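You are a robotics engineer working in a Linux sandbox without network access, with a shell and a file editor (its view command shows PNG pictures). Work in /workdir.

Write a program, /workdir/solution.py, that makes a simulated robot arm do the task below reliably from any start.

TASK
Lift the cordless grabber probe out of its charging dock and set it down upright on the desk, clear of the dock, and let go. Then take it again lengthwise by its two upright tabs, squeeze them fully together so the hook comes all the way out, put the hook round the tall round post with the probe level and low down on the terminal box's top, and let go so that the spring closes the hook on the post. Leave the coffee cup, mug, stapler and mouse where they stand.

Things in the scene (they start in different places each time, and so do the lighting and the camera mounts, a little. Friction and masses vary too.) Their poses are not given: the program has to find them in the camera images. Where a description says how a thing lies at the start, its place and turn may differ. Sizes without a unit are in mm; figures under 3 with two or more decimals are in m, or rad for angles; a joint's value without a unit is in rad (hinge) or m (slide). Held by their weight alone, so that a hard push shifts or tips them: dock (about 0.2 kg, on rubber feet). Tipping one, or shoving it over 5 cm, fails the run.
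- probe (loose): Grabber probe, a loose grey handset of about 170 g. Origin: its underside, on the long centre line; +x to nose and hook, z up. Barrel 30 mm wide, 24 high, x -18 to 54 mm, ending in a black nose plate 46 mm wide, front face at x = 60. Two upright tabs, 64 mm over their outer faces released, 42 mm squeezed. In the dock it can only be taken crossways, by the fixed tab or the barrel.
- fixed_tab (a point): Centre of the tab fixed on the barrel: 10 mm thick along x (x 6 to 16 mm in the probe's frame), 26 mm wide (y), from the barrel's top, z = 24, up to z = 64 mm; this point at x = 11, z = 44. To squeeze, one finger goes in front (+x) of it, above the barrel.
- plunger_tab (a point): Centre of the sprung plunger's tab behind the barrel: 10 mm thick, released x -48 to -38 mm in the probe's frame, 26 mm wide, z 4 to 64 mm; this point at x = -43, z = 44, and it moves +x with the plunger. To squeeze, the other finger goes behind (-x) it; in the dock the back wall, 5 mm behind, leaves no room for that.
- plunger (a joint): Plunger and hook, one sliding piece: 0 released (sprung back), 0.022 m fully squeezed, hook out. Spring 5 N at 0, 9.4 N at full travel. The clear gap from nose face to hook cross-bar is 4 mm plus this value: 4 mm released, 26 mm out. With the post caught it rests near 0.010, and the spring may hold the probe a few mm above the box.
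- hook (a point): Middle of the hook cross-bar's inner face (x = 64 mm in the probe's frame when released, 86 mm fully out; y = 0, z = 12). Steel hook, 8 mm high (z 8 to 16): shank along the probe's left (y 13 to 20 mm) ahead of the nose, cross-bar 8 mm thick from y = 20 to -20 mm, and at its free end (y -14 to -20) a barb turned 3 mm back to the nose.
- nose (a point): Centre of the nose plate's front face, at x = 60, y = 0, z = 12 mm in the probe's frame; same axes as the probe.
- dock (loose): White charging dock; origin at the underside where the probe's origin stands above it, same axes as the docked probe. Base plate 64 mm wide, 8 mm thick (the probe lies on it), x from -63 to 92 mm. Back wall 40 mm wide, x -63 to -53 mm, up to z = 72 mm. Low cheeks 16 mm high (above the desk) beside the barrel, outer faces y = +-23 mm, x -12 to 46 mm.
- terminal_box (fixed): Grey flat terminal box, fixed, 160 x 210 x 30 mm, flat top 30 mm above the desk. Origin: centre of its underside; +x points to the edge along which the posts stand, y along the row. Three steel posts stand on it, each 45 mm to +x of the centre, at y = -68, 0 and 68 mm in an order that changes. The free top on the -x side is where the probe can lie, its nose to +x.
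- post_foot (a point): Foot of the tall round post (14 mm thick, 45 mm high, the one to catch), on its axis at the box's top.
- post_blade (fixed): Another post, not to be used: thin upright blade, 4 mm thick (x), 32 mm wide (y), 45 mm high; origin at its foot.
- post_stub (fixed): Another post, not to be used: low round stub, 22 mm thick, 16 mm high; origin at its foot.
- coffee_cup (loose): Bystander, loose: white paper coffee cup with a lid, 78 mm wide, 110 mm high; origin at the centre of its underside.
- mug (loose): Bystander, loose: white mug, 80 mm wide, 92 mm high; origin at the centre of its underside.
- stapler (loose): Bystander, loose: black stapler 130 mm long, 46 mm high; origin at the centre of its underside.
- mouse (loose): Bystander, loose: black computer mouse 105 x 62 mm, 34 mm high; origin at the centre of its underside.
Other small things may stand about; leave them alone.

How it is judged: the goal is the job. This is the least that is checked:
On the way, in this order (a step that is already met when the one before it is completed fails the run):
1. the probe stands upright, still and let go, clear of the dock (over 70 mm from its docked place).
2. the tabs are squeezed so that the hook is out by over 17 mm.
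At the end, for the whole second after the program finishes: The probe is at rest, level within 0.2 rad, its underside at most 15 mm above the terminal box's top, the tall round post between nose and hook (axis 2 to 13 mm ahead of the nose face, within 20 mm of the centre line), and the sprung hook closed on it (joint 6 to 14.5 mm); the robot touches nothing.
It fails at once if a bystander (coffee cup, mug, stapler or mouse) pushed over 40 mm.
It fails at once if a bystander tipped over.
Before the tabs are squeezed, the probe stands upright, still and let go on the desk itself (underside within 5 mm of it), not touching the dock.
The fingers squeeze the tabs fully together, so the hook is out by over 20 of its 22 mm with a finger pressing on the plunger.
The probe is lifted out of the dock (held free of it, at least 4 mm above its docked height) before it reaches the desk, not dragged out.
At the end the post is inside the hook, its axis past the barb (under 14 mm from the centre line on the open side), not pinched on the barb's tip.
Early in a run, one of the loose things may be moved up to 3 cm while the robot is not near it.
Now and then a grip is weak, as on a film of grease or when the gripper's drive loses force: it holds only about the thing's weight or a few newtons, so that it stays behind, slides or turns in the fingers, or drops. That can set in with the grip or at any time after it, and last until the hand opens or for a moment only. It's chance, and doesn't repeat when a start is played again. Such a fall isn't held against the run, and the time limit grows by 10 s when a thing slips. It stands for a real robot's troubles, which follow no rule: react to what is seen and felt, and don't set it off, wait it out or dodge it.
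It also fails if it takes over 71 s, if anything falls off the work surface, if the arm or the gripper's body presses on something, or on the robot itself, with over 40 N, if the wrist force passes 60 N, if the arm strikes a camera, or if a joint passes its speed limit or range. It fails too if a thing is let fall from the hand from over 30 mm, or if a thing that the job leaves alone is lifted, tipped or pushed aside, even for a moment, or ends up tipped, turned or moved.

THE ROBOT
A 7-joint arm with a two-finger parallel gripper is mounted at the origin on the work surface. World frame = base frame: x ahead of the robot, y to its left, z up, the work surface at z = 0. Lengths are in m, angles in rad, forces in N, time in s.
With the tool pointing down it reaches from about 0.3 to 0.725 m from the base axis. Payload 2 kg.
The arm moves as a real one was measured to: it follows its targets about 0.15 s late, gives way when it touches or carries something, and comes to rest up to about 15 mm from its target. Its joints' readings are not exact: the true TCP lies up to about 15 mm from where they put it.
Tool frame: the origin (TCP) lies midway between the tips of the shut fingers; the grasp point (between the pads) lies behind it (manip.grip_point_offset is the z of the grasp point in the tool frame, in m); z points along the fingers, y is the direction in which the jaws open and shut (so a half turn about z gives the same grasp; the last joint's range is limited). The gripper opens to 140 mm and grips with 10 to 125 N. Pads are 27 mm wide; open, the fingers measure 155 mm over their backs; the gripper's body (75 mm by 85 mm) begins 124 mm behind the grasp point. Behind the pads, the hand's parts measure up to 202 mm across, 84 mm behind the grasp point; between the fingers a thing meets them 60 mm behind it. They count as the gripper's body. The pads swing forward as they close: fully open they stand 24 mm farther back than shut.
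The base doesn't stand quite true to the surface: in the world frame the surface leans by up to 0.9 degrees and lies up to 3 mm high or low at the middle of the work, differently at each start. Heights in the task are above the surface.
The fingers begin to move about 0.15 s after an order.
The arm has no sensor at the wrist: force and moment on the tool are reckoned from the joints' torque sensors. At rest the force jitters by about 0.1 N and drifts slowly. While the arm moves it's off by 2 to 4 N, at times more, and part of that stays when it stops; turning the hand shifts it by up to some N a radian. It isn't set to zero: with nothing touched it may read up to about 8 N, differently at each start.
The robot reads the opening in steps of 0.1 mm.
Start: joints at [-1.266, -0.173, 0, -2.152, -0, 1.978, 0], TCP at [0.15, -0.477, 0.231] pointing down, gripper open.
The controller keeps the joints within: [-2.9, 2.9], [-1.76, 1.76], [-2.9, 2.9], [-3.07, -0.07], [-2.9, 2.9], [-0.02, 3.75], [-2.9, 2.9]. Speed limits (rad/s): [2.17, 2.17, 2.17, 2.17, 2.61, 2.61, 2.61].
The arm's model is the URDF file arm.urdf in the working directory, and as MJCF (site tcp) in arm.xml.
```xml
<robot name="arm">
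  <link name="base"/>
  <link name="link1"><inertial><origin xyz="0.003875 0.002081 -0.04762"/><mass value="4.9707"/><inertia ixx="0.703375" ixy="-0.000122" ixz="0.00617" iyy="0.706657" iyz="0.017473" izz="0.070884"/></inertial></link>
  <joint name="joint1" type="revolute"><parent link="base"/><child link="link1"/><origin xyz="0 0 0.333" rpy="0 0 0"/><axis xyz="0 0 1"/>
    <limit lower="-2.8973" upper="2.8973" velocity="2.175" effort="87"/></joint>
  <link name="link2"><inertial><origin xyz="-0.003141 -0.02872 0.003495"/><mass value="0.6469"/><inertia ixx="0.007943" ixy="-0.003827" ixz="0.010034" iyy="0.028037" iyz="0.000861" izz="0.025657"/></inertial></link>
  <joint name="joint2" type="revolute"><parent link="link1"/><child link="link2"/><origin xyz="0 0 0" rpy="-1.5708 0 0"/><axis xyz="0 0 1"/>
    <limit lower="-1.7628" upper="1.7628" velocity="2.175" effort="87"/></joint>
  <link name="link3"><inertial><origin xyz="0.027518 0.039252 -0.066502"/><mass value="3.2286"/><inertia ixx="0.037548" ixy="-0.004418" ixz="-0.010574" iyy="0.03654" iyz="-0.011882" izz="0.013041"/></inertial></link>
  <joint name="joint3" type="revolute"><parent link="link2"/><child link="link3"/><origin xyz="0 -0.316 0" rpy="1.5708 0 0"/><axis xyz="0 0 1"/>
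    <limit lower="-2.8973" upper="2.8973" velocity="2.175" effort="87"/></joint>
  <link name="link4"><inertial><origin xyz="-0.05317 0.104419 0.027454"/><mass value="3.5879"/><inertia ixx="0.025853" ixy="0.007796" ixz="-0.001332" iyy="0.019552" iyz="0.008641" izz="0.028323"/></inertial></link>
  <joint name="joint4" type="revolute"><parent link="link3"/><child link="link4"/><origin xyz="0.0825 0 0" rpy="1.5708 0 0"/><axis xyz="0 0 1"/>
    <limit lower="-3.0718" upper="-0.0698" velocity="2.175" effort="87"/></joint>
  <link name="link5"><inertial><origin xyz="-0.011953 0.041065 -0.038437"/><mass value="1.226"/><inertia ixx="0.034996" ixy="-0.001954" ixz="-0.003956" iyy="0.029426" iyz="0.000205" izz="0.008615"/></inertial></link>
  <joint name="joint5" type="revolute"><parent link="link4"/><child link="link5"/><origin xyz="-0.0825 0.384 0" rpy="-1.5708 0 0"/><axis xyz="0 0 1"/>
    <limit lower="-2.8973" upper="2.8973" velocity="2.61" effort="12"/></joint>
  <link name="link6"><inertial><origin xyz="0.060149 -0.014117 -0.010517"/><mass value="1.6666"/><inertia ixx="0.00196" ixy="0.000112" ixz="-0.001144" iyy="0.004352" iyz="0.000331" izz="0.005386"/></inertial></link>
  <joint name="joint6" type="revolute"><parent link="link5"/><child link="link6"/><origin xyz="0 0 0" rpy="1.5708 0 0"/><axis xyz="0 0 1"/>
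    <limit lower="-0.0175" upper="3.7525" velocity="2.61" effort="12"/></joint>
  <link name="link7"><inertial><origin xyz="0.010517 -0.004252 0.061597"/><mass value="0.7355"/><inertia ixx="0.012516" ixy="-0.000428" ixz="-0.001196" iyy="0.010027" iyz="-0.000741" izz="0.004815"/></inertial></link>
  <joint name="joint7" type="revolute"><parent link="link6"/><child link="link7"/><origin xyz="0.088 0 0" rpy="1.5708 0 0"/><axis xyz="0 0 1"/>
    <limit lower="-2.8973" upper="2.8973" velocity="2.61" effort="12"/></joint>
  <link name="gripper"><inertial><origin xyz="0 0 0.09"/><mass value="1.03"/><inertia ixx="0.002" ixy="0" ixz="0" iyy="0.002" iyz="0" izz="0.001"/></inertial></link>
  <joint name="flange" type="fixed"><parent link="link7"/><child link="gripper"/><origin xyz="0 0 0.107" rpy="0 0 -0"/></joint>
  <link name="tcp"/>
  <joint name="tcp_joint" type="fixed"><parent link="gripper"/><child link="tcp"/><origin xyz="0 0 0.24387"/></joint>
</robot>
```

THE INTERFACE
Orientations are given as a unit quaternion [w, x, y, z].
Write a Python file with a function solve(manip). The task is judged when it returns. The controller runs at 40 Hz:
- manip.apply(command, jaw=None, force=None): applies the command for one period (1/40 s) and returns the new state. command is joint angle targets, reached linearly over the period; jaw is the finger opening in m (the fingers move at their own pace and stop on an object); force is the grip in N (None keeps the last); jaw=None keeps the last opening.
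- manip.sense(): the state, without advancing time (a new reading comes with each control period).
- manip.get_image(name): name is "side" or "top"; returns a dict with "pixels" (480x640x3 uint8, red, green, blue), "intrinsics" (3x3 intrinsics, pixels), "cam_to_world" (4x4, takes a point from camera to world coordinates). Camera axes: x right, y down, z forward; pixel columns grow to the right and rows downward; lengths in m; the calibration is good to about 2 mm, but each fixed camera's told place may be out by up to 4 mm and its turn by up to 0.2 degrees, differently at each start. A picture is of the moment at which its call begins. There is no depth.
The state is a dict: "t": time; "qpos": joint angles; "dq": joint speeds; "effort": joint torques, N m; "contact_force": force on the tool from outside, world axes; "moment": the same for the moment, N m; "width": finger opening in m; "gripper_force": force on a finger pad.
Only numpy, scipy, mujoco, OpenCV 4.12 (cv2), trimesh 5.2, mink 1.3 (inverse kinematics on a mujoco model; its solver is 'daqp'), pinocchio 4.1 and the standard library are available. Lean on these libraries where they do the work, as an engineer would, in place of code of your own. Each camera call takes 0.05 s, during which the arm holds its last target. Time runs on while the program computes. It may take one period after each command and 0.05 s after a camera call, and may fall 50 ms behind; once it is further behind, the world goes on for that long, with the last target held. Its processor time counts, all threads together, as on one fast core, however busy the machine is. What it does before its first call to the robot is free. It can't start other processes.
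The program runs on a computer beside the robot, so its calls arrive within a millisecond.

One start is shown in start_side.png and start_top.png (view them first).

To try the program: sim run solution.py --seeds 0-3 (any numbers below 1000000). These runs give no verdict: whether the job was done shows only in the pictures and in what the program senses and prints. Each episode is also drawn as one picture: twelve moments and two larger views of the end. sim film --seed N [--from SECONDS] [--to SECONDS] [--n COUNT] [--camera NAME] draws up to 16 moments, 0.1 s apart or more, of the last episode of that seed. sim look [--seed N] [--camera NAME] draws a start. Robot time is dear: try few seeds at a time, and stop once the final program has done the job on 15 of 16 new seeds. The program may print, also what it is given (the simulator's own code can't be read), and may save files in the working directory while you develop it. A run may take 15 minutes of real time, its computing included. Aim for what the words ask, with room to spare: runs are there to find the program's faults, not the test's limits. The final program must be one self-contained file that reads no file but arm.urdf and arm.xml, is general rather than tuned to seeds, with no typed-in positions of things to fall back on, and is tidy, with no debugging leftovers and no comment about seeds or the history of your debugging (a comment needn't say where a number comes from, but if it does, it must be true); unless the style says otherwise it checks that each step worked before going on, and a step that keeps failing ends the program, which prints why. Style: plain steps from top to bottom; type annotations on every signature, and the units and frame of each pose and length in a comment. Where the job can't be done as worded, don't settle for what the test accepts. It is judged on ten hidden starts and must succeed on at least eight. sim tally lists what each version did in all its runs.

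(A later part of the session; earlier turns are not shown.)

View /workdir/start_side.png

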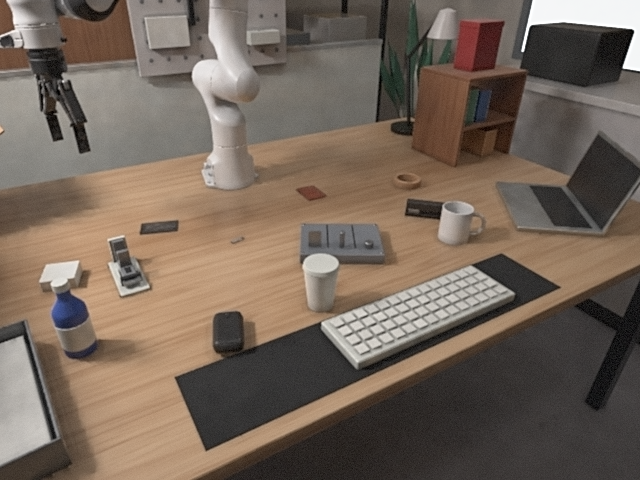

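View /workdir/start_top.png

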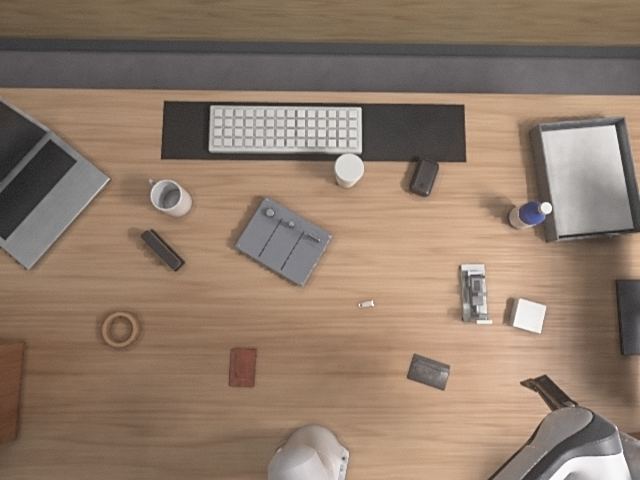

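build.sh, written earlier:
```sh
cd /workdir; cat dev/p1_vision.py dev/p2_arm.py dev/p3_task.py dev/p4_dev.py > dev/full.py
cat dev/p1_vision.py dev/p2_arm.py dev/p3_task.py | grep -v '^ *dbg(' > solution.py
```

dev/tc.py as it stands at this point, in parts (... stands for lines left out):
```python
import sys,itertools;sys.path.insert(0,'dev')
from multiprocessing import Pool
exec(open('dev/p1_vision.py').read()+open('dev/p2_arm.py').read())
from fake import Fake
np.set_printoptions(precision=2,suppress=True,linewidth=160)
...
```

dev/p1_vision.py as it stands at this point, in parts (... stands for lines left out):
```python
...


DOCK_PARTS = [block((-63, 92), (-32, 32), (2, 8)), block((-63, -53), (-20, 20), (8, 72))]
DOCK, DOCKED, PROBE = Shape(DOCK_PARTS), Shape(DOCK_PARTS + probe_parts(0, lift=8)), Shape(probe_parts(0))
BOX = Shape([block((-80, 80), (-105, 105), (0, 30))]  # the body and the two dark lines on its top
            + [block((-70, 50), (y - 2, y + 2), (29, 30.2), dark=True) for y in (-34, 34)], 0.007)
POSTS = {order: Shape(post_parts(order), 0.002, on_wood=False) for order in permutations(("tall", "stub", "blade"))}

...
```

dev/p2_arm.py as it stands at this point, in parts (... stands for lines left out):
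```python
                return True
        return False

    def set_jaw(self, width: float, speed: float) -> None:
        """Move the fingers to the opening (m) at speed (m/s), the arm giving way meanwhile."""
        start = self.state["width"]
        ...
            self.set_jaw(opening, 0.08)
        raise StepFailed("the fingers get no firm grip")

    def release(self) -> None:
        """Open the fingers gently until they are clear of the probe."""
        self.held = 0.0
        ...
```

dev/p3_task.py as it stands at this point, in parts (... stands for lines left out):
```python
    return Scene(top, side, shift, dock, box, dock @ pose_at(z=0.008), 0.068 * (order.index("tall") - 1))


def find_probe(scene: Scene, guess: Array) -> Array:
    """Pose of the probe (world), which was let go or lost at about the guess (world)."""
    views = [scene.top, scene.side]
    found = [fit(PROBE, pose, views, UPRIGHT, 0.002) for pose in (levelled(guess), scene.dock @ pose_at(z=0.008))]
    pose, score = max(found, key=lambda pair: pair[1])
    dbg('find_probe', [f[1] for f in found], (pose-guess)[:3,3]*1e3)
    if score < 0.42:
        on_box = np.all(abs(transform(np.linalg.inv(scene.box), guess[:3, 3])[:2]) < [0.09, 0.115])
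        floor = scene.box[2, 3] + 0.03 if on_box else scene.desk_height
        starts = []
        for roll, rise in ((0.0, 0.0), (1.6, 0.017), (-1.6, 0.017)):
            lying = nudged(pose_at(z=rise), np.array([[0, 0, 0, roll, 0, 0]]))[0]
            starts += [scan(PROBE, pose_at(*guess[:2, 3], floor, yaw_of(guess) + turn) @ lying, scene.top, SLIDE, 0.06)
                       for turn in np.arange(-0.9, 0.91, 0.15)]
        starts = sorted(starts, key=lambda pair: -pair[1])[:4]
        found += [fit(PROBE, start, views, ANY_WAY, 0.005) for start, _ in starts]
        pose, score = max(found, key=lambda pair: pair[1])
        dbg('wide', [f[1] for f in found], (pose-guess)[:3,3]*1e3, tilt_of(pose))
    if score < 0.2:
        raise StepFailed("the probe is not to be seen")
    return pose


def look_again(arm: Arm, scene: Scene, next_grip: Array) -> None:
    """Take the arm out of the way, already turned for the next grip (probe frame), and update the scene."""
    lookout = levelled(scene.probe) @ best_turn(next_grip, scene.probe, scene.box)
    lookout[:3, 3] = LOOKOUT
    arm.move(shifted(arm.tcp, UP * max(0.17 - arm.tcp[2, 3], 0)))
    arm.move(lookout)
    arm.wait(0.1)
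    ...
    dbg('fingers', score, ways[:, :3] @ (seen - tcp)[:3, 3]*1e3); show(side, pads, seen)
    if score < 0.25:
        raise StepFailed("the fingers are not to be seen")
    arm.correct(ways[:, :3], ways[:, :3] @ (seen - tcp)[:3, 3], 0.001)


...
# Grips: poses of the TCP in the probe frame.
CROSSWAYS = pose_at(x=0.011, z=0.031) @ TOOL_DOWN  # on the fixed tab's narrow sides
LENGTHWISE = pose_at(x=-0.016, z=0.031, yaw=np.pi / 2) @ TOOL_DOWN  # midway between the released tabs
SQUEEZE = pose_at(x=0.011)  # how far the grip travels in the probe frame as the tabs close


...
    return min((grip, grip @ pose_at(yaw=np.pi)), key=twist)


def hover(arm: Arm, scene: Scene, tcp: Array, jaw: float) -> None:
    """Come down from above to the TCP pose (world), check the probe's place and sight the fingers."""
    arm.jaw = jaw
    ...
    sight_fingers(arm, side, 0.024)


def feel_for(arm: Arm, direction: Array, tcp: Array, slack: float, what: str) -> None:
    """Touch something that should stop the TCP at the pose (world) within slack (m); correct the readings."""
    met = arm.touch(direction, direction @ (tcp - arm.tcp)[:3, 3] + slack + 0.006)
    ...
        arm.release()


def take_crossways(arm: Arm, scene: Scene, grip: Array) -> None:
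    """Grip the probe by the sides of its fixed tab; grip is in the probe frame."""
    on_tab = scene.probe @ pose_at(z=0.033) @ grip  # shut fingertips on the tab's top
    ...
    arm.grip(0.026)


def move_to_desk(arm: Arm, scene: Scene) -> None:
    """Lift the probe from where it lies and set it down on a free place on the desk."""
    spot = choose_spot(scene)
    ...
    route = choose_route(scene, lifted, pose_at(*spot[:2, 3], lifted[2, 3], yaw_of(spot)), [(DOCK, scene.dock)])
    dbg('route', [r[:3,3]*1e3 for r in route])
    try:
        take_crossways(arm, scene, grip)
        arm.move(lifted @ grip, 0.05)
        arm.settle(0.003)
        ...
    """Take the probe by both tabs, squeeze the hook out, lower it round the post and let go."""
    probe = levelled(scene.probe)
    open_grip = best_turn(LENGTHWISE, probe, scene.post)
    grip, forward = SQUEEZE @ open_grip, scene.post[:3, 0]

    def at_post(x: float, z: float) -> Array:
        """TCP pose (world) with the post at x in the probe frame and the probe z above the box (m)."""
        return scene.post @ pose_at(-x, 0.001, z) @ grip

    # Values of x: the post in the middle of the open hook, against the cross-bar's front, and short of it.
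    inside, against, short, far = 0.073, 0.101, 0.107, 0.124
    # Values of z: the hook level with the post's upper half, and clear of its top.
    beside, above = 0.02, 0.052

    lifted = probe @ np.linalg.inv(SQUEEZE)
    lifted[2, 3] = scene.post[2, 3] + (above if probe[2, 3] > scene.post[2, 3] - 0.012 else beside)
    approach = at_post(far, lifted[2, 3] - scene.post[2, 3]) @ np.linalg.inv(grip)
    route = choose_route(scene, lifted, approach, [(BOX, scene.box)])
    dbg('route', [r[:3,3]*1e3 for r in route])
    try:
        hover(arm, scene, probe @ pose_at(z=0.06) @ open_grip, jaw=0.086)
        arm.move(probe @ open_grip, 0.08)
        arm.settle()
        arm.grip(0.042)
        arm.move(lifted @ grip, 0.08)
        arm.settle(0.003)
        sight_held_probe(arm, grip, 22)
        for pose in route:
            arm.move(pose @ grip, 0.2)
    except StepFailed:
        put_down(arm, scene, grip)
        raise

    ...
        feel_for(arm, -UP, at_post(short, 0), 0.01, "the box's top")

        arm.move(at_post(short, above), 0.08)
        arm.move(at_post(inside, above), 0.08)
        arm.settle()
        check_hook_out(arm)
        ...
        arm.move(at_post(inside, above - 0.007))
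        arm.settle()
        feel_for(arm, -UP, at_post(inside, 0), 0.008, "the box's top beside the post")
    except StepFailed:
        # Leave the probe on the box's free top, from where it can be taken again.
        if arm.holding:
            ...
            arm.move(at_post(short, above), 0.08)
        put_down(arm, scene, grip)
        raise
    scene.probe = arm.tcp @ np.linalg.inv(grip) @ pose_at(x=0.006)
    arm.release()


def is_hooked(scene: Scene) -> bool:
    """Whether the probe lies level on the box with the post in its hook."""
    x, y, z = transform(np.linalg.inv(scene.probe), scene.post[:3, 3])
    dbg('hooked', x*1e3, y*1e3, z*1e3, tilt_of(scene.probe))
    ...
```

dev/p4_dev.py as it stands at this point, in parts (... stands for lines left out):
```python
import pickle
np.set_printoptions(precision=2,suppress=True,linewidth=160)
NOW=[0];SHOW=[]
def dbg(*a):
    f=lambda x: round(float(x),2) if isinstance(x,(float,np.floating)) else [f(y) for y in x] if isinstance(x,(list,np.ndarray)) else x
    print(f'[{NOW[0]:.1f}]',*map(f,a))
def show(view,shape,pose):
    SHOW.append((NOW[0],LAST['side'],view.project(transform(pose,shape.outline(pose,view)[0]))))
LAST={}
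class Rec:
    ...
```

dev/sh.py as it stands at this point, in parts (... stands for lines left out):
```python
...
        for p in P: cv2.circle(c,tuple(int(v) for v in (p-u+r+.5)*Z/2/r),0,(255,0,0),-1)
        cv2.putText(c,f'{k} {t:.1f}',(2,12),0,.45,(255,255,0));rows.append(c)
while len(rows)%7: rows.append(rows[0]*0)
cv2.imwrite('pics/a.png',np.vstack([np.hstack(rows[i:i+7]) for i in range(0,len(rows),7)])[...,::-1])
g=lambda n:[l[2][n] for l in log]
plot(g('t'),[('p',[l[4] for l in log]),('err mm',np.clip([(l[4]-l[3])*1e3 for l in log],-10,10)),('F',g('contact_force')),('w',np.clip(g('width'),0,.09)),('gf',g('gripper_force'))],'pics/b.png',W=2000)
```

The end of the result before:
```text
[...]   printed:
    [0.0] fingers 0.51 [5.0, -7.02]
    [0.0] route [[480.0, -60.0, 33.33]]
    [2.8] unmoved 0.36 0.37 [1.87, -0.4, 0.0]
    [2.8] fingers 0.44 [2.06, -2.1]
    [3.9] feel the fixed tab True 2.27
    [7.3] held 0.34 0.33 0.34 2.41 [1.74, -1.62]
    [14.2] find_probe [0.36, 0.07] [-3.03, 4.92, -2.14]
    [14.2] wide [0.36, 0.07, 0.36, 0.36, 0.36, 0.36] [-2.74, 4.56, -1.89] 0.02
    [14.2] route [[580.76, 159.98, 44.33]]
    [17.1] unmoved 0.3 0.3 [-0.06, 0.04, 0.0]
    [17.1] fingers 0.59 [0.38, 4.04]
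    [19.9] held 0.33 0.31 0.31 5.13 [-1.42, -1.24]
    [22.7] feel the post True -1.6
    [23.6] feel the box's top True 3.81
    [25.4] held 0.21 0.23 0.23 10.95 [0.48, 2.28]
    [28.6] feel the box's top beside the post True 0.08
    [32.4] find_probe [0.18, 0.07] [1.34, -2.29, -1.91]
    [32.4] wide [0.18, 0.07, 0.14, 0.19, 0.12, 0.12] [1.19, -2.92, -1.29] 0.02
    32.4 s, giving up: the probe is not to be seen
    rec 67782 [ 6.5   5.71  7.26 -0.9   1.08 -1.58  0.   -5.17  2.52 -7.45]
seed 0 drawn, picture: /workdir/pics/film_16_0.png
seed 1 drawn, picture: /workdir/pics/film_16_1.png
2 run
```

```bash
cd /workdir; python3 dev/sh.py 70247 67782
```

View /workdir/pics/film_16_1.png

View /workdir/pics/a.png

View /workdir/pics/b.png

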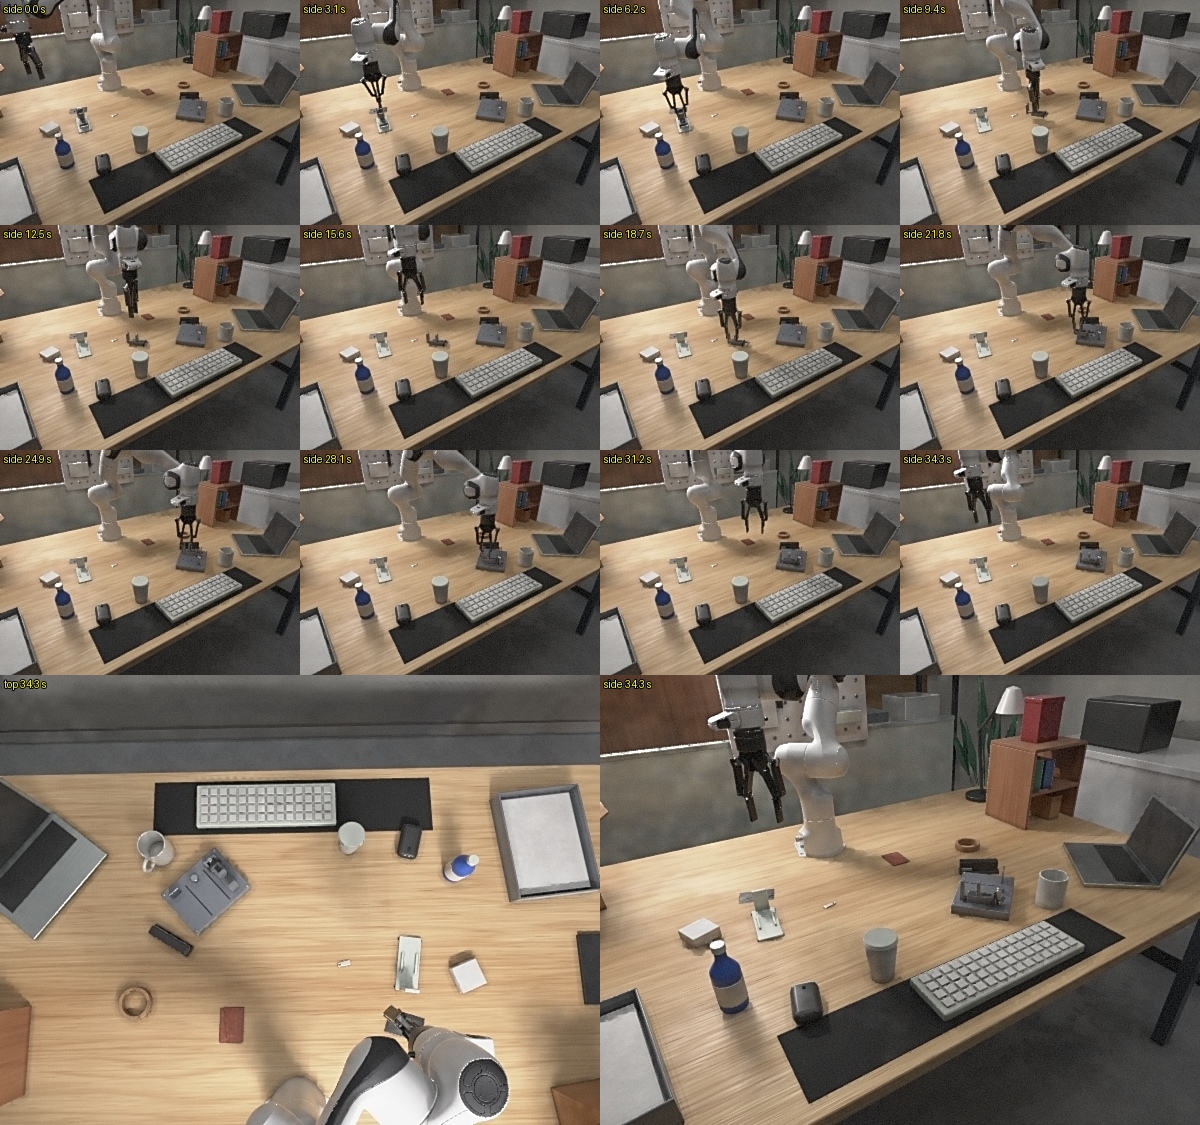

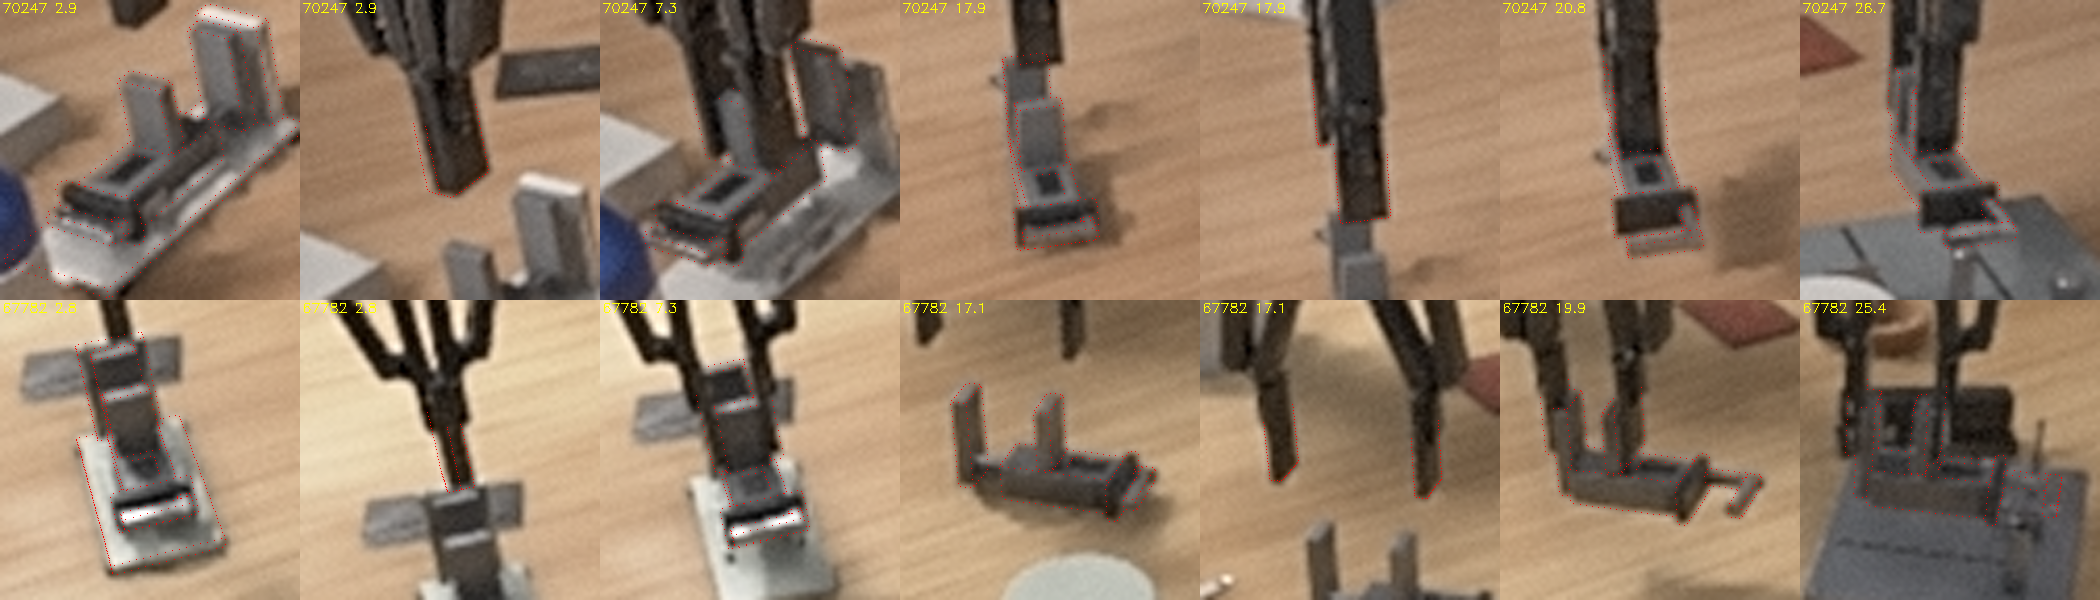

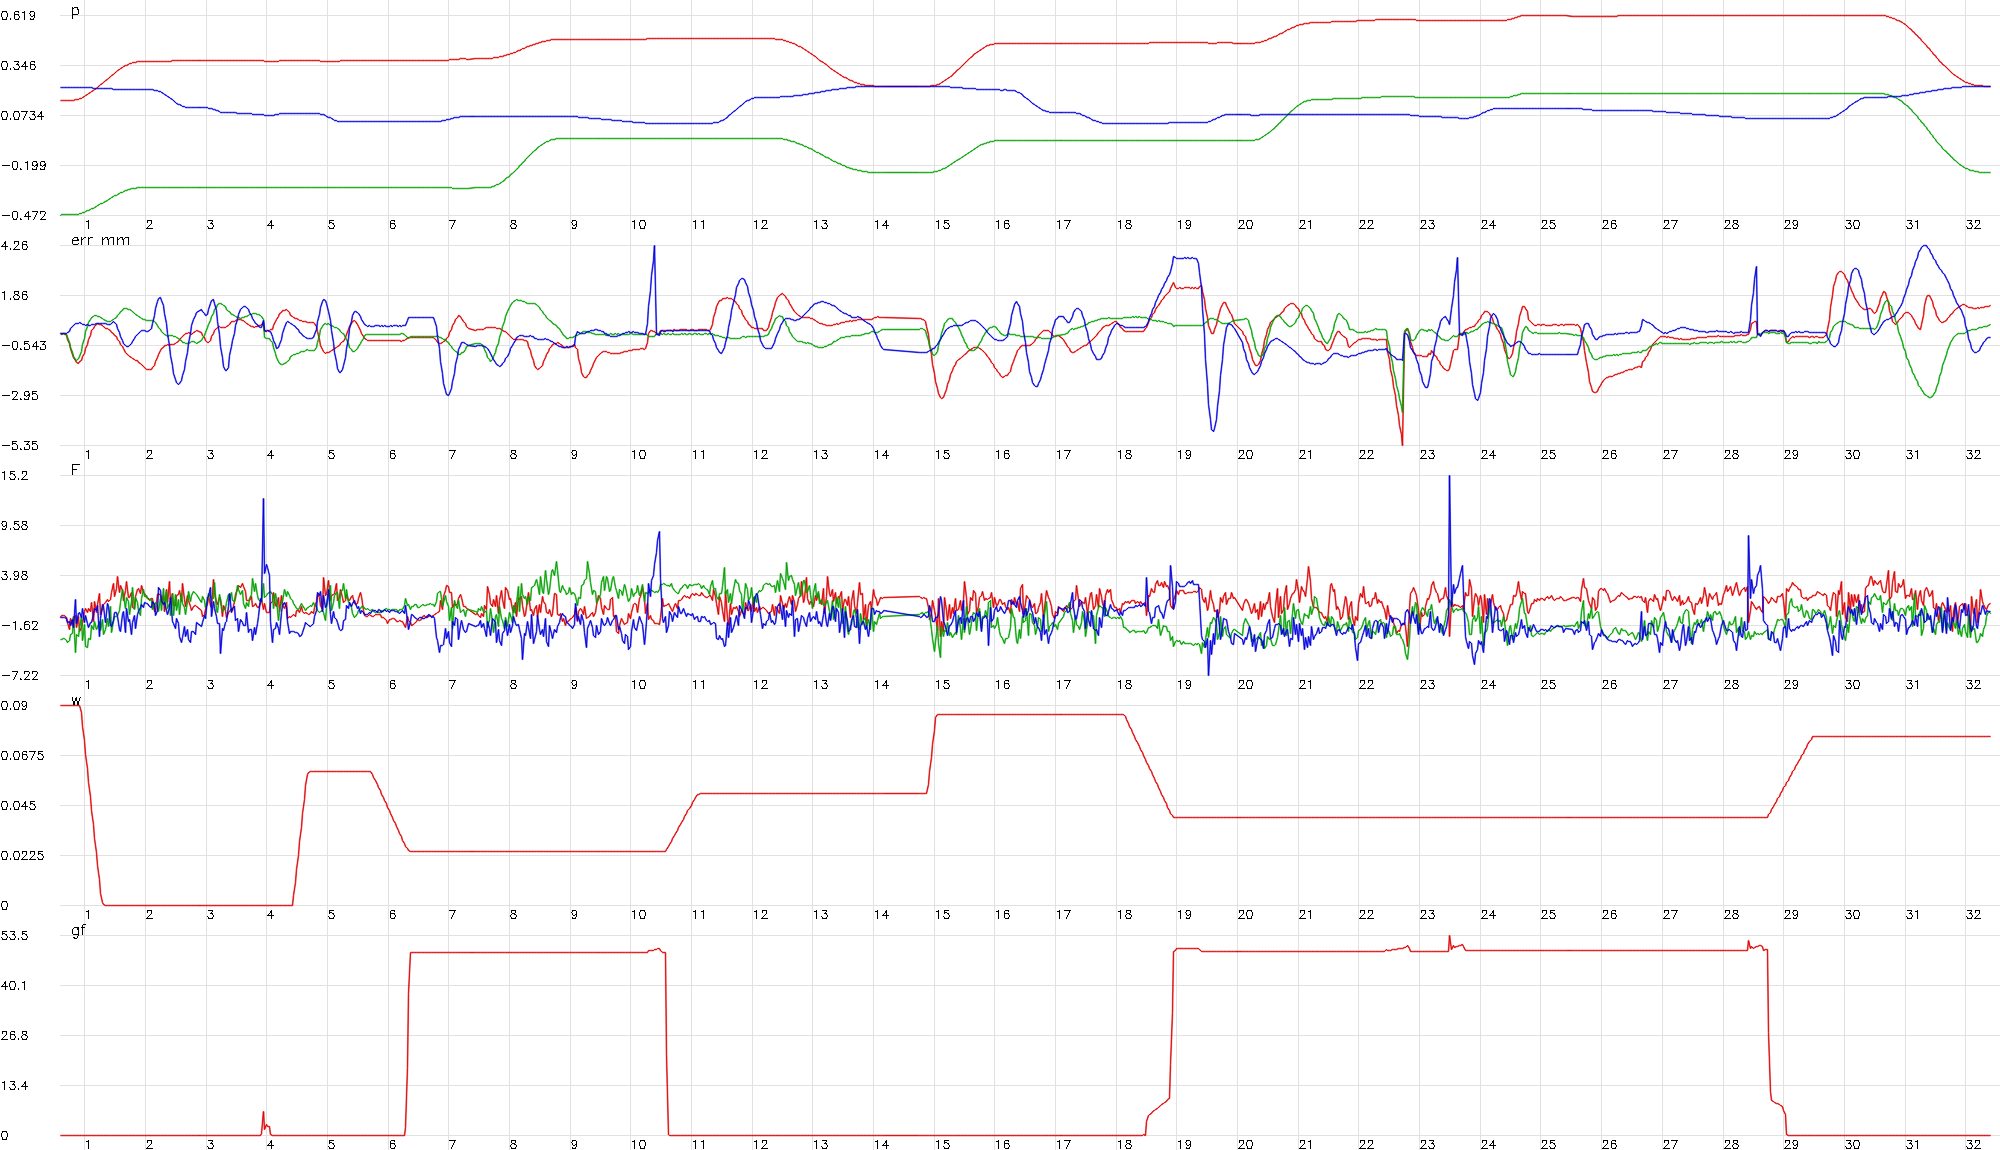

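```bash
cd /workdir; python3 - <<'E'
s=open('dev/p1_vision.py').read()
s=s.replace('''DOCK, DOCKED, PROBE = Shape(DOCK_PARTS), Shape(DOCK_PARTS + probe_parts(0, lift=8)), Shape(probe_parts(0))
''','''DOCK, DOCKED, PROBE = Shape(DOCK_PARTS), Shape(DOCK_PARTS + probe_parts(0, lift=8)), Shape(probe_parts(0))
PROBE_OFF_WOOD, PROBE_HOOKED = (Shape(probe_parts(out), on_wood=False) for out in (0, 10))
''')
open('dev/p1_vision.py','w').write(s)
s=open('dev/p2_arm.py').read()
a=s.index("    def set_jaw");b=s.index("    def grip(")
s=s[:a]+'''    def set_jaw(self, width: float, speed: float) -> float:
        """Move the fingers to width (m) at speed (m/s); the widest opening (m) at which they were pressed."""
        start, pressed = self.state["width"], 0.0
        ramp = np.linspace(start, width, int(abs(width - start) / speed / PERIOD) + 2)
        for self.jaw in (*ramp, *[width] * 9):
            self.wait(PERIOD)
            if self.state["gripper_force"] > 2:
                pressed = max(pressed, self.state["width"])
        return pressed

'''+s[b:]
a=s.index("    def release")
s=s[:a]+'''    def release(self) -> float:
        """Open the fingers gently until clear of the probe; the opening (m) at which it stopped pressing."""
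        self.held = 0.0
        return self.set_jaw(0.078 if self.state["width"] > 0.034 else 0.052, 0.05)
'''
open('dev/p2_arm.py','w').write(s)

s=open('dev/p3_task.py').read()
a=s.index("def find_probe");b=s.index("def look_again")
s=s[:a]+'''def find_probe(scene: Scene, guess: Array) -> Array:
    """Pose of the probe (world), which was let go or lost at about the guess (world)."""
    views = [scene.top, scene.side]
    on_box = np.all(abs(transform(np.linalg.inv(scene.box), guess[:3, 3])[:2]) < [0.09, 0.115])
    shape = PROBE_OFF_WOOD if on_box else PROBE
    likely = [(shape, levelled(guess)), (PROBE_OFF_WOOD, scene.dock @ pose_at(z=0.008)),
              (PROBE_HOOKED, scene.post @ pose_at(x=-0.067))]
    found = [fit(kind, pose, views, UPRIGHT, 0.002) for kind, pose in likely]
    pose, score = max(found, key=lambda pair: pair[1])
    dbg('find_probe', [f[1] for f in found], (pose-guess)[:3,3]*1e3)
    if score < 0.3:  # Search round about, for a probe that stands or lies on either side.
        starts = []
        for floor in {scene.desk_height, scene.post[2, 3] if on_box else scene.desk_height}:
            for roll, rise in ((0.0, 0.0), (1.6, 0.017), (-1.6, 0.017)):
                lying = nudged(pose_at(z=rise), np.array([[0, 0, 0, roll, 0, 0]]))[0]
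                starts += [scan(shape, pose_at(*guess[:2, 3], floor, yaw) @ lying, scene.top, SLIDE, 0.06)
                           for yaw in yaw_of(guess) + np.linspace(-0.75, 0.75, 11)]
        starts = sorted(starts, key=lambda pair: -pair[1])[:4]
        found = [(pose, 1.2 * score)] + [fit(shape, start, views, ANY_WAY, 0.005) for start, _ in starts]
        pose, score = max(found, key=lambda pair: pair[1])
        dbg('wide', [f[1] for f in found], (pose-guess)[:3,3]*1e3, tilt_of(pose))
    dbg('', show(scene.side, shape, pose), show(scene.top, shape, pose, 'top'))
    if score < 0.17:
        raise StepFailed("the probe is not to be seen")
    return pose


'''+s[b:]
s=s.replace("(seen - tcp)[:3, 3], 0.001)","(seen - tcp)[:3, 3], 0.0007)")
s=s.replace("SQUEEZE = pose_at(x=0.011)  # how far","SQUEEZE = pose_at(x=0.011, z=0.003)  # how far")
a=s.index("def hover(");b=s.index("def feel_for")
s=s[:a]+s[b:]
a=s.index("def take_crossways");b=s.index("def move_to_desk")
s=s[:a]+'''def take(arm: Arm, scene: Scene, grip: Array, width: float) -> None:
    """Come down on the probe and grip it at the grip (probe frame), where it ends up width (m) wide."""
    on_tab = grip.copy()  # shut fingertips on top of the fixed tab
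    on_tab[:3, 3] = 0.011, 0, 0.064

    def over(pose: Array, height: float) -> Array:
        """A TCP pose in the probe frame raised by height (m) and taken to the world frame."""
        return scene.probe @ pose_at(z=height) @ pose

    arm.jaw = 0.0
    arm.move(shifted(over(on_tab, 0.04), UP * (0.21 - over(on_tab, 0.04)[2, 3])))
    arm.move(over(on_tab, 0.04))
    arm.settle(0.002)
    side = photograph(arm, "side")
    check_unmoved(*((DOCKED, scene.dock) if is_docked(scene) else (PROBE, scene.probe)), side)
    arm.doubt[7:, 7:] += np.eye(3) * 0.003 ** 2
    sight_fingers(arm, side, 0.018)

    # One camera cannot tell how far away the fingers are; touching the tab's top settles that.
    arm.move(over(on_tab, 0.014))
    feel_for(arm, -scene.probe[:3, 2], over(on_tab, 0), 0.014, "the fixed tab")
    arm.move(over(on_tab, 0.01))
    arm.jaw = 0.06 if width < 0.03 else 0.086
    arm.move(over(grip, 0.043))
    arm.wait(0.15, firm=True)
    arm.move(over(grip, 0), 0.08)
    arm.settle()
    arm.grip(width)


'''+s[b:]
s=s.replace("take_crossways(arm, scene, grip)","take(arm, scene, grip, 0.026)")
s=s.replace('''        hover(arm, scene, probe @ pose_at(z=0.06) @ open_grip, jaw=0.086)
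        arm.move(probe @ open_grip, 0.08)
        arm.settle()
        arm.grip(0.042)
''','''        take(arm, scene, open_grip, 0.042)
''')
s=s.replace('''    def at_post(x: float, z: float) -> Array:
        """TCP pose (world) with the post at x in the probe frame and the probe z above the box (m)."""
        return scene.post @ pose_at(-x, 0.001, z) @ grip
''','''    def at_post(x: float, z: float, y: float = 0.0) -> Array:
        """TCP pose (world) with the post at x, y in the probe frame and the probe z above the box (m)."""
        return scene.post @ pose_at(-x, -y, z) @ grip
''')
s=s.replace("grip, forward = SQUEEZE @ open_grip, scene.post[:3, 0]","grip, forward, left = SQUEEZE @ open_grip, scene.post[:3, 0], scene.post[:3, 1]")
s=s.replace("0.073, 0.101, 0.107, 0.124","0.0725, 0.101, 0.107, 0.124")
s=s.replace("    lifted = probe @ np.linalg.inv(SQUEEZE)\n","    lifted = probe @ pose_at(x=-SQUEEZE[0, 3])\n")
a=s.index("        arm.move(at_post(inside, above), 0.08)");b=s.index("    except StepFailed:\n        # Leave")
s=s[:a]+'''        arm.move(at_post(inside, above, -0.004), 0.08)
        arm.settle(0.002)
        check_hook_out(arm)
        sight_held_probe(arm, grip, 22)

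        # Go down with the post towards the hook's open side, feel for it with the shank, and centre it.
        arm.move(at_post(inside, above - 0.005, -0.004))
        arm.settle()
        if arm.touch(-UP, above - 0.017, 0.03):
            raise StepFailed("the hook came down on the post")
        arm.wait(0.15, firm=True)
        feel_for(arm, -left, at_post(inside, 0.012, 0.006), 0.01, "the post in the hook")
        arm.move(at_post(inside, 0.01))
        feel_for(arm, -UP, at_post(inside, 0), 0.008, "the box's top beside the post")
'''+s[b:]
s=s.replace('''    scene.probe = arm.tcp @ np.linalg.inv(grip) @ pose_at(x=0.006)
    arm.release()
''','''    scene.probe = arm.tcp @ np.linalg.inv(grip) @ pose_at(x=0.006)
    pressed = arm.release()  # with the post caught, the tabs stop 54 mm wide instead of 64
    dbg('pressed', pressed*1e3)
    if not 0.049 < pressed < 0.058:
        raise StepFailed(f"the tabs sprang to {pressed * 1000:.0f} mm, which is not the post's doing")
''')
open('dev/p3_task.py','w').write(s)
s=open('dev/p4_dev.py').read()
s=s.replace("def show(view,shape,pose):","def show(view,shape,pose,n='side'):").replace("LAST['side']","LAST[n]").replace("def dbg(*a):","def dbg(*a):\n    if a[0]=='': return")
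open('dev/p4_dev.py','w').write(s)
E
sed -i 's/%7/%10/; s/i+7\]/i+10]/; s/len(rows),7)/len(rows),10)/; s/Z=300/Z=200/' dev/sh.py
sh dev/build.sh; sim run dev/full.py --seeds 2-7
```

```text
seed 2: ran (55.08 s, 1.06 s of it while the program computed)
  peaks (forces smoothed over 0.04 s; joint_speed as a share of its limit): {'wrist_N': 16.83, 'joint_speed': 0.81}
  printed:
    [0.0] fingers 0.53 [5.27, -13.66]
    [0.0] route [[510.0, -370.0, 24.85], [430.0, -260.0, 24.85]]
    [3.0] unmoved 0.4 0.4 [-1.39, 0.35, 0.0]
    [3.0] fingers 0.45 [6.09, 0.42]
    [4.1] feel the fixed tab True -0.28
    [7.4] held 0.36 0.35 0.35 0.0 [-0.22, -0.51]
    [14.3] find_probe [0.38, 0.06, 0.03] [-1.5, -1.69, 0.56]
    [14.3] route [[350.0, -90.0, 44.58], [383.81, 6.84, 44.58]]
    [16.5] unmoved 0.43 0.43 [-1.03, 0.32, 0.0]
    [16.5] fingers 0.65 [-0.26, -0.05]
    [17.7] feel the fixed tab True -0.91
    [21.4] held 0.43 0.43 0.42 0.68 [1.12, -0.87]
    [24.7] feel the post True 2.01
    [25.7] feel the box's top True 0.24
    [26.9] held 0.39 0.39 0.4 2.15 [0.45, 0.52]
    [30.0] feel the post in the hook False -5.53
    34.0 s, hook_on_post: the post in the hook was not felt where it should be
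    [39.4] find_probe [0.22, 0.06, 0.12] [1.46, 1.88, -6.25]
    [39.4] wide [0.27, 0.19, 0.19, 0.3, 0.3] [12.09, -1.83, 0.6] 0.02
    [39.4] hooked 94.0 -0.99 0.03 0.02
    [39.4] route [[383.81, 6.84, 76.58]]
    42.8 s, hook_on_post: the hand ran into something
    [44.6] find_probe [0.31, 0.06, 0.12] [0.57, -1.14, -0.33]
    [44.6] hooked 93.24 -0.6 -0.3 0.0
    [44.6] route [[383.81, 6.84, 76.58]]
    47.3 s, hook_on_post: the hand ran into something
    [49.1] find_probe [0.32, 0.06, 0.11] [-0.28, 0.21, 0.4]
    [49.1] hooked 93.55 -0.76 -0.7 0.0
    [49.1] route [[383.81, 6.84, 76.58]]
    51.8 s, hook_on_post: the hand ran into something
    [53.6] find_probe [0.32, 0.06, 0.11] [0.02, 0.18, -0.35]
    [53.6] hooked 93.56 -0.59 -0.35 0.0
    53.6 s, giving up: the probe could not be hooked on the post
    rec 81490 [ 5.07  6.16  5.02 -4.29  1.88  0.09  0.    5.71  4.21 -4.55]
seed 3: ran (36.49 s, 0.27 s of it while the program computed)
  peaks (forces smoothed over 0.04 s; joint_speed as a share of its limit): {'wrist_N': 6.63, 'joint_speed': 0.48}
  printed:
    [0.0] fingers 0.55 [8.37, -7.82]
    [0.0] route [[611.16, -213.67, 31.31], [430.0, -90.0, 31.31], [430.0, -60.0, 31.31]]
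    [3.2] unmoved 0.47 0.47 [-1.06, 0.24, 0.0]
    [3.2] fingers 0.33 [9.06, 10.01]
    [4.1] feel the fixed tab True 7.97
    6.7 s: poor grip, 20.0 mm with 0 N
    8.5 s: poor grip, 20.0 mm with 0 N
    9.2 s, move_to_desk: the fingers get no firm grip
    [12.2] find_probe [0.28, 0.38, 0.02] [0.13, -0.13, 0.24]
    [12.2] route [[611.24, -213.77, 31.56], [430.0, -90.0, 31.56], [430.0, -60.0, 31.56]]
    [15.1] unmoved 0.46 0.46 [-1.06, 0.48, 0.0]
    [15.1] fingers 0.39 [-0.36, -4.36]
    [16.9] feel the fixed tab False -17.26
    16.9 s, move_to_desk: the fixed tab was not felt where it should be
    [19.8] find_probe [0.28, 0.38, 0.02] [-0.23, -0.09, -0.26]
    [19.8] route [[610.89, -213.79, 31.29], [430.0, -90.0, 31.29], [430.0, -60.0, 31.29]]
    [22.7] unmoved 0.46 0.46 [-1.26, 0.51, 0.0]
    [22.7] fingers 0.37 [0.28, 3.21]
    [24.5] feel the fixed tab False -17.27
    24.5 s, move_to_desk: the fixed tab was not felt where it should be
    [27.4] find_probe [0.27, 0.37, 0.02] [-0.02, 0.24, 0.36]
    [27.4] route [[610.99, -213.62, 31.66], [430.0, -90.0, 31.66], [430.0, -60.0, 31.66]]
    [30.4] unmoved 0.46 0.47 [-1.08, 0.41, 0.0]
    [30.4] fingers 0.35 [-0.04, -1.48]
    [32.1] feel the fixed tab False -17.27
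    32.1 s, move_to_desk: the fixed tab was not felt where it should be
    [35.0] find_probe [0.28, 0.38, 0.02] [-0.06, -0.31, -0.48]
    35.0 s, giving up: the probe could not be set down on the desk
    rec 65199 [  7.89   5.57   8.54  -7.39   2.85  -3.49   0.   -13.16   7.56  -1.32]
seed 4: ran (42.98 s, 0.28 s of it while the program computed)
  peaks (forces smoothed over 0.04 s; joint_speed as a share of its limit): {'wrist_N': 7.95, 'joint_speed': 0.82}
  printed:
    [0.0] fingers 0.52 [1.43, -6.52]
    [0.0] route [[490.0, -180.0, 36.33]]
    [3.6] unmoved 0.49 0.49 [0.02, 0.03, 0.0]
    [3.6] fingers 0.47 [7.33, 0.36]
    [4.6] feel the fixed tab True 4.62
    [7.9] held 0.29 0.29 0.29 0.0 [-1.01, -1.65]
    [14.9] find_probe [0.36, 0.08, 0.02] [-0.66, -2.01, 0.04]
    [14.9] route [[390.0, 110.0, 52.99], [414.1, 131.42, 52.99]]
    [20.4] unmoved 0.36 0.36 [-0.22, -0.21, 0.0]
    [20.4] fingers 0.55 [-0.71, 2.57]
    [21.4] feel the fixed tab True 1.72
    [25.2] held 0.39 0.4 0.4 0.47 [1.2, -0.34]
    [28.6] feel the post True 0.21
    [29.7] feel the box's top True -1.72
    [31.0] held 0.37 0.37 0.37 0.73 [0.1, -0.36]
    [34.2] feel the post in the hook True -1.73
    [35.1] feel the box's top beside the post True -0.33
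    [36.1] pressed 54.1
    [41.5] find_probe [0.28, 0.07, 0.3] [-0.0, -2.75, -0.25]
    [41.5] hooked 65.5 3.31 0.42 0.0
    41.5 s: the probe is hooked on the post
    rec 30901 [ 4.42  4.67  4.99 -1.47  0.14  0.41 -0.   -7.    5.17 -2.7 ]
seed 5: ran (38.81 s, 0.28 s of it while the program computed)
  peaks (forces smoothed over 0.04 s; joint_speed as a share of its limit): {'wrist_N': 7.53, 'joint_speed': 0.69}
  printed:
    [0.0] fingers 0.52 [2.83, -6.37]
    [0.0] route [[510.0, -250.0, 29.81], [490.0, -150.0, 29.81]]
    [2.9] unmoved 0.47 0.47 [-0.03, -0.13, 0.0]
    [2.9] fingers 0.44 [5.72, 0.58]
    [4.0] feel the fixed tab True 1.85
    [7.4] held 0.32 0.32 0.35 13.43 [-1.03, -1.44]
    [14.1] find_probe [0.38, 0.07, 0.02] [-1.39, -0.52, -0.27]
    [14.1] route [[521.84, 143.89, 52.87]]
    [16.5] unmoved 0.34 0.34 [-0.41, -0.03, 0.0]
    [16.5] fingers 0.58 [-2.3, 3.06]
    [17.5] feel the fixed tab True 2.16
    [21.3] held 0.41 0.42 0.42 0.44 [2.11, -0.27]
    [24.1] feel the post True 1.77
    [25.2] feel the box's top True -1.25
    [26.4] held 0.35 0.34 0.34 0.99 [-0.26, 0.76]
    [29.6] feel the post in the hook True -2.18
    [30.5] feel the box's top beside the post True 0.3
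    [31.6] pressed 52.92
    [37.3] find_probe [0.23, 0.06, 0.3] [-1.0, -3.45, -1.19]
    [37.3] hooked 68.05 1.2 1.04 0.0
    37.3 s: the probe is hooked on the post
    rec 09325 [ 4.34  3.24  4.44 -0.75  0.77 -0.39  0.   -4.41  5.04 -2.16]
seed 6: ran (37.66 s, 0.88 s of it while the program computed)
  peaks (forces smoothed over 0.04 s; joint_speed as a share of its limit): {'wrist_N': 7.97, 'joint_speed': 0.59}
  printed:
    [0.0] fingers 0.51 [8.39, -9.03]
    [0.0] route [[470.0, -10.0, 36.01]]
    [3.5] unmoved 0.47 0.48 [-0.17, 0.13, 0.0]
    [3.5] fingers 0.5 [6.92, 1.1]
    [4.6] feel the fixed tab True 0.56
    [8.0] held 0.31 0.31 0.31 0.12 [-1.59, -1.58]
    [15.5] find_probe [0.41, 0.08, 0.02] [-0.05, -1.79, -1.66]
    [15.5] route [[510.0, 150.0, 50.92], [531.32, 158.59, 50.92]]
    [18.0] unmoved 0.38 0.38 [0.23, 0.11, 0.0]
    [18.0] fingers 0.64 [-0.59, 0.91]
    [19.1] feel the fixed tab True 2.02
    [22.8] held 0.42 0.42 0.42 0.97 [1.14, -1.65]
    [25.6] feel the post True 1.45
    [26.6] feel the box's top True 0.41
    [27.8] held 0.39 0.38 0.38 3.94 [0.64, -0.41]
    [30.9] feel the post in the hook True -1.66
    [31.9] feel the box's top beside the post True -0.3
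    [32.9] pressed 54.1
    [35.6] find_probe [0.21, 0.08, 0.27] [-0.94, -2.0, -0.94]
    [35.6] wide [0.33, 0.2, 0.23, 0.12, 0.14] [-0.94, -2.0, -0.94] 0.0
    [35.6] hooked 66.44 1.28 1.11 0.0
    35.6 s: the probe is hooked on the post
    rec 15657 [ 5.87  2.23  5.56 -3.07  2.77 -2.01  0.    0.88  8.12 -5.05]
seed 7: ran (39.02 s, 0.89 s of it while the program computed)
  peaks (forces smoothed over 0.04 s; joint_speed as a share of its limit): {'wrist_N': 10.19, 'joint_speed': 0.75}
  printed:
    [0.0] fingers 0.52 [2.82, -5.68]
    [0.0] route [[550.0, -290.0, 32.73], [450.0, 50.0, 32.73]]
    [2.9] unmoved 0.5 0.5 [-0.22, 0.07, 0.0]
    [2.9] fingers 0.38 [1.76, 0.69]
    [4.0] feel the fixed tab True 0.1
    [7.4] held 0.3 0.29 0.29 1.07 [1.99, -1.91]
    [16.3] find_probe [0.38, 0.1, 0.04] [-2.4, 0.42, 0.09]
    [16.3] route [[437.79, 323.14, 55.9]]
    [18.9] unmoved 0.36 0.36 [-0.51, 0.5, 0.0]
    [18.9] fingers 0.39 [-0.57, 3.59]
    [19.9] feel the fixed tab True 2.35
    [23.8] held 0.38 0.38 0.38 0.75 [0.83, 0.11]
    [26.6] feel the post True 0.29
    [27.6] feel the box's top True 1.12
    [28.8] held 0.39 0.38 0.39 0.64 [-2.17, 0.28]
    [32.1] feel the post in the hook True -5.02
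    [33.0] feel the box's top beside the post True 0.33
    [34.0] pressed 52.92
    [36.9] find_probe [0.21, 0.1, 0.26] [-3.38, -2.98, -0.71]
    [36.9] wide [0.31, 0.24, 0.24, 0.16, 0.23] [-3.38, -2.98, -0.71] 0.0
    [36.9] hooked 69.6 1.29 0.53 0.0
    36.9 s: the probe is hooked on the post
    rec 05679 [ 4.89  2.3   6.25 -0.11 -1.01 -1.09 -0.   -5.16  3.17 -3.86]
seed 2 drawn, picture: /workdir/pics/film_22_2.png
seed 3 drawn, picture: /workdir/pics/film_22_3.png
seed 4 drawn, picture: /workdir/pics/film_22_4.png
seed 5 drawn, picture: /workdir/pics/film_22_5.png
seed 6 drawn, picture: /workdir/pics/film_22_6.png
seed 7 drawn, picture: /workdir/pics/film_22_7.png
6 run
```

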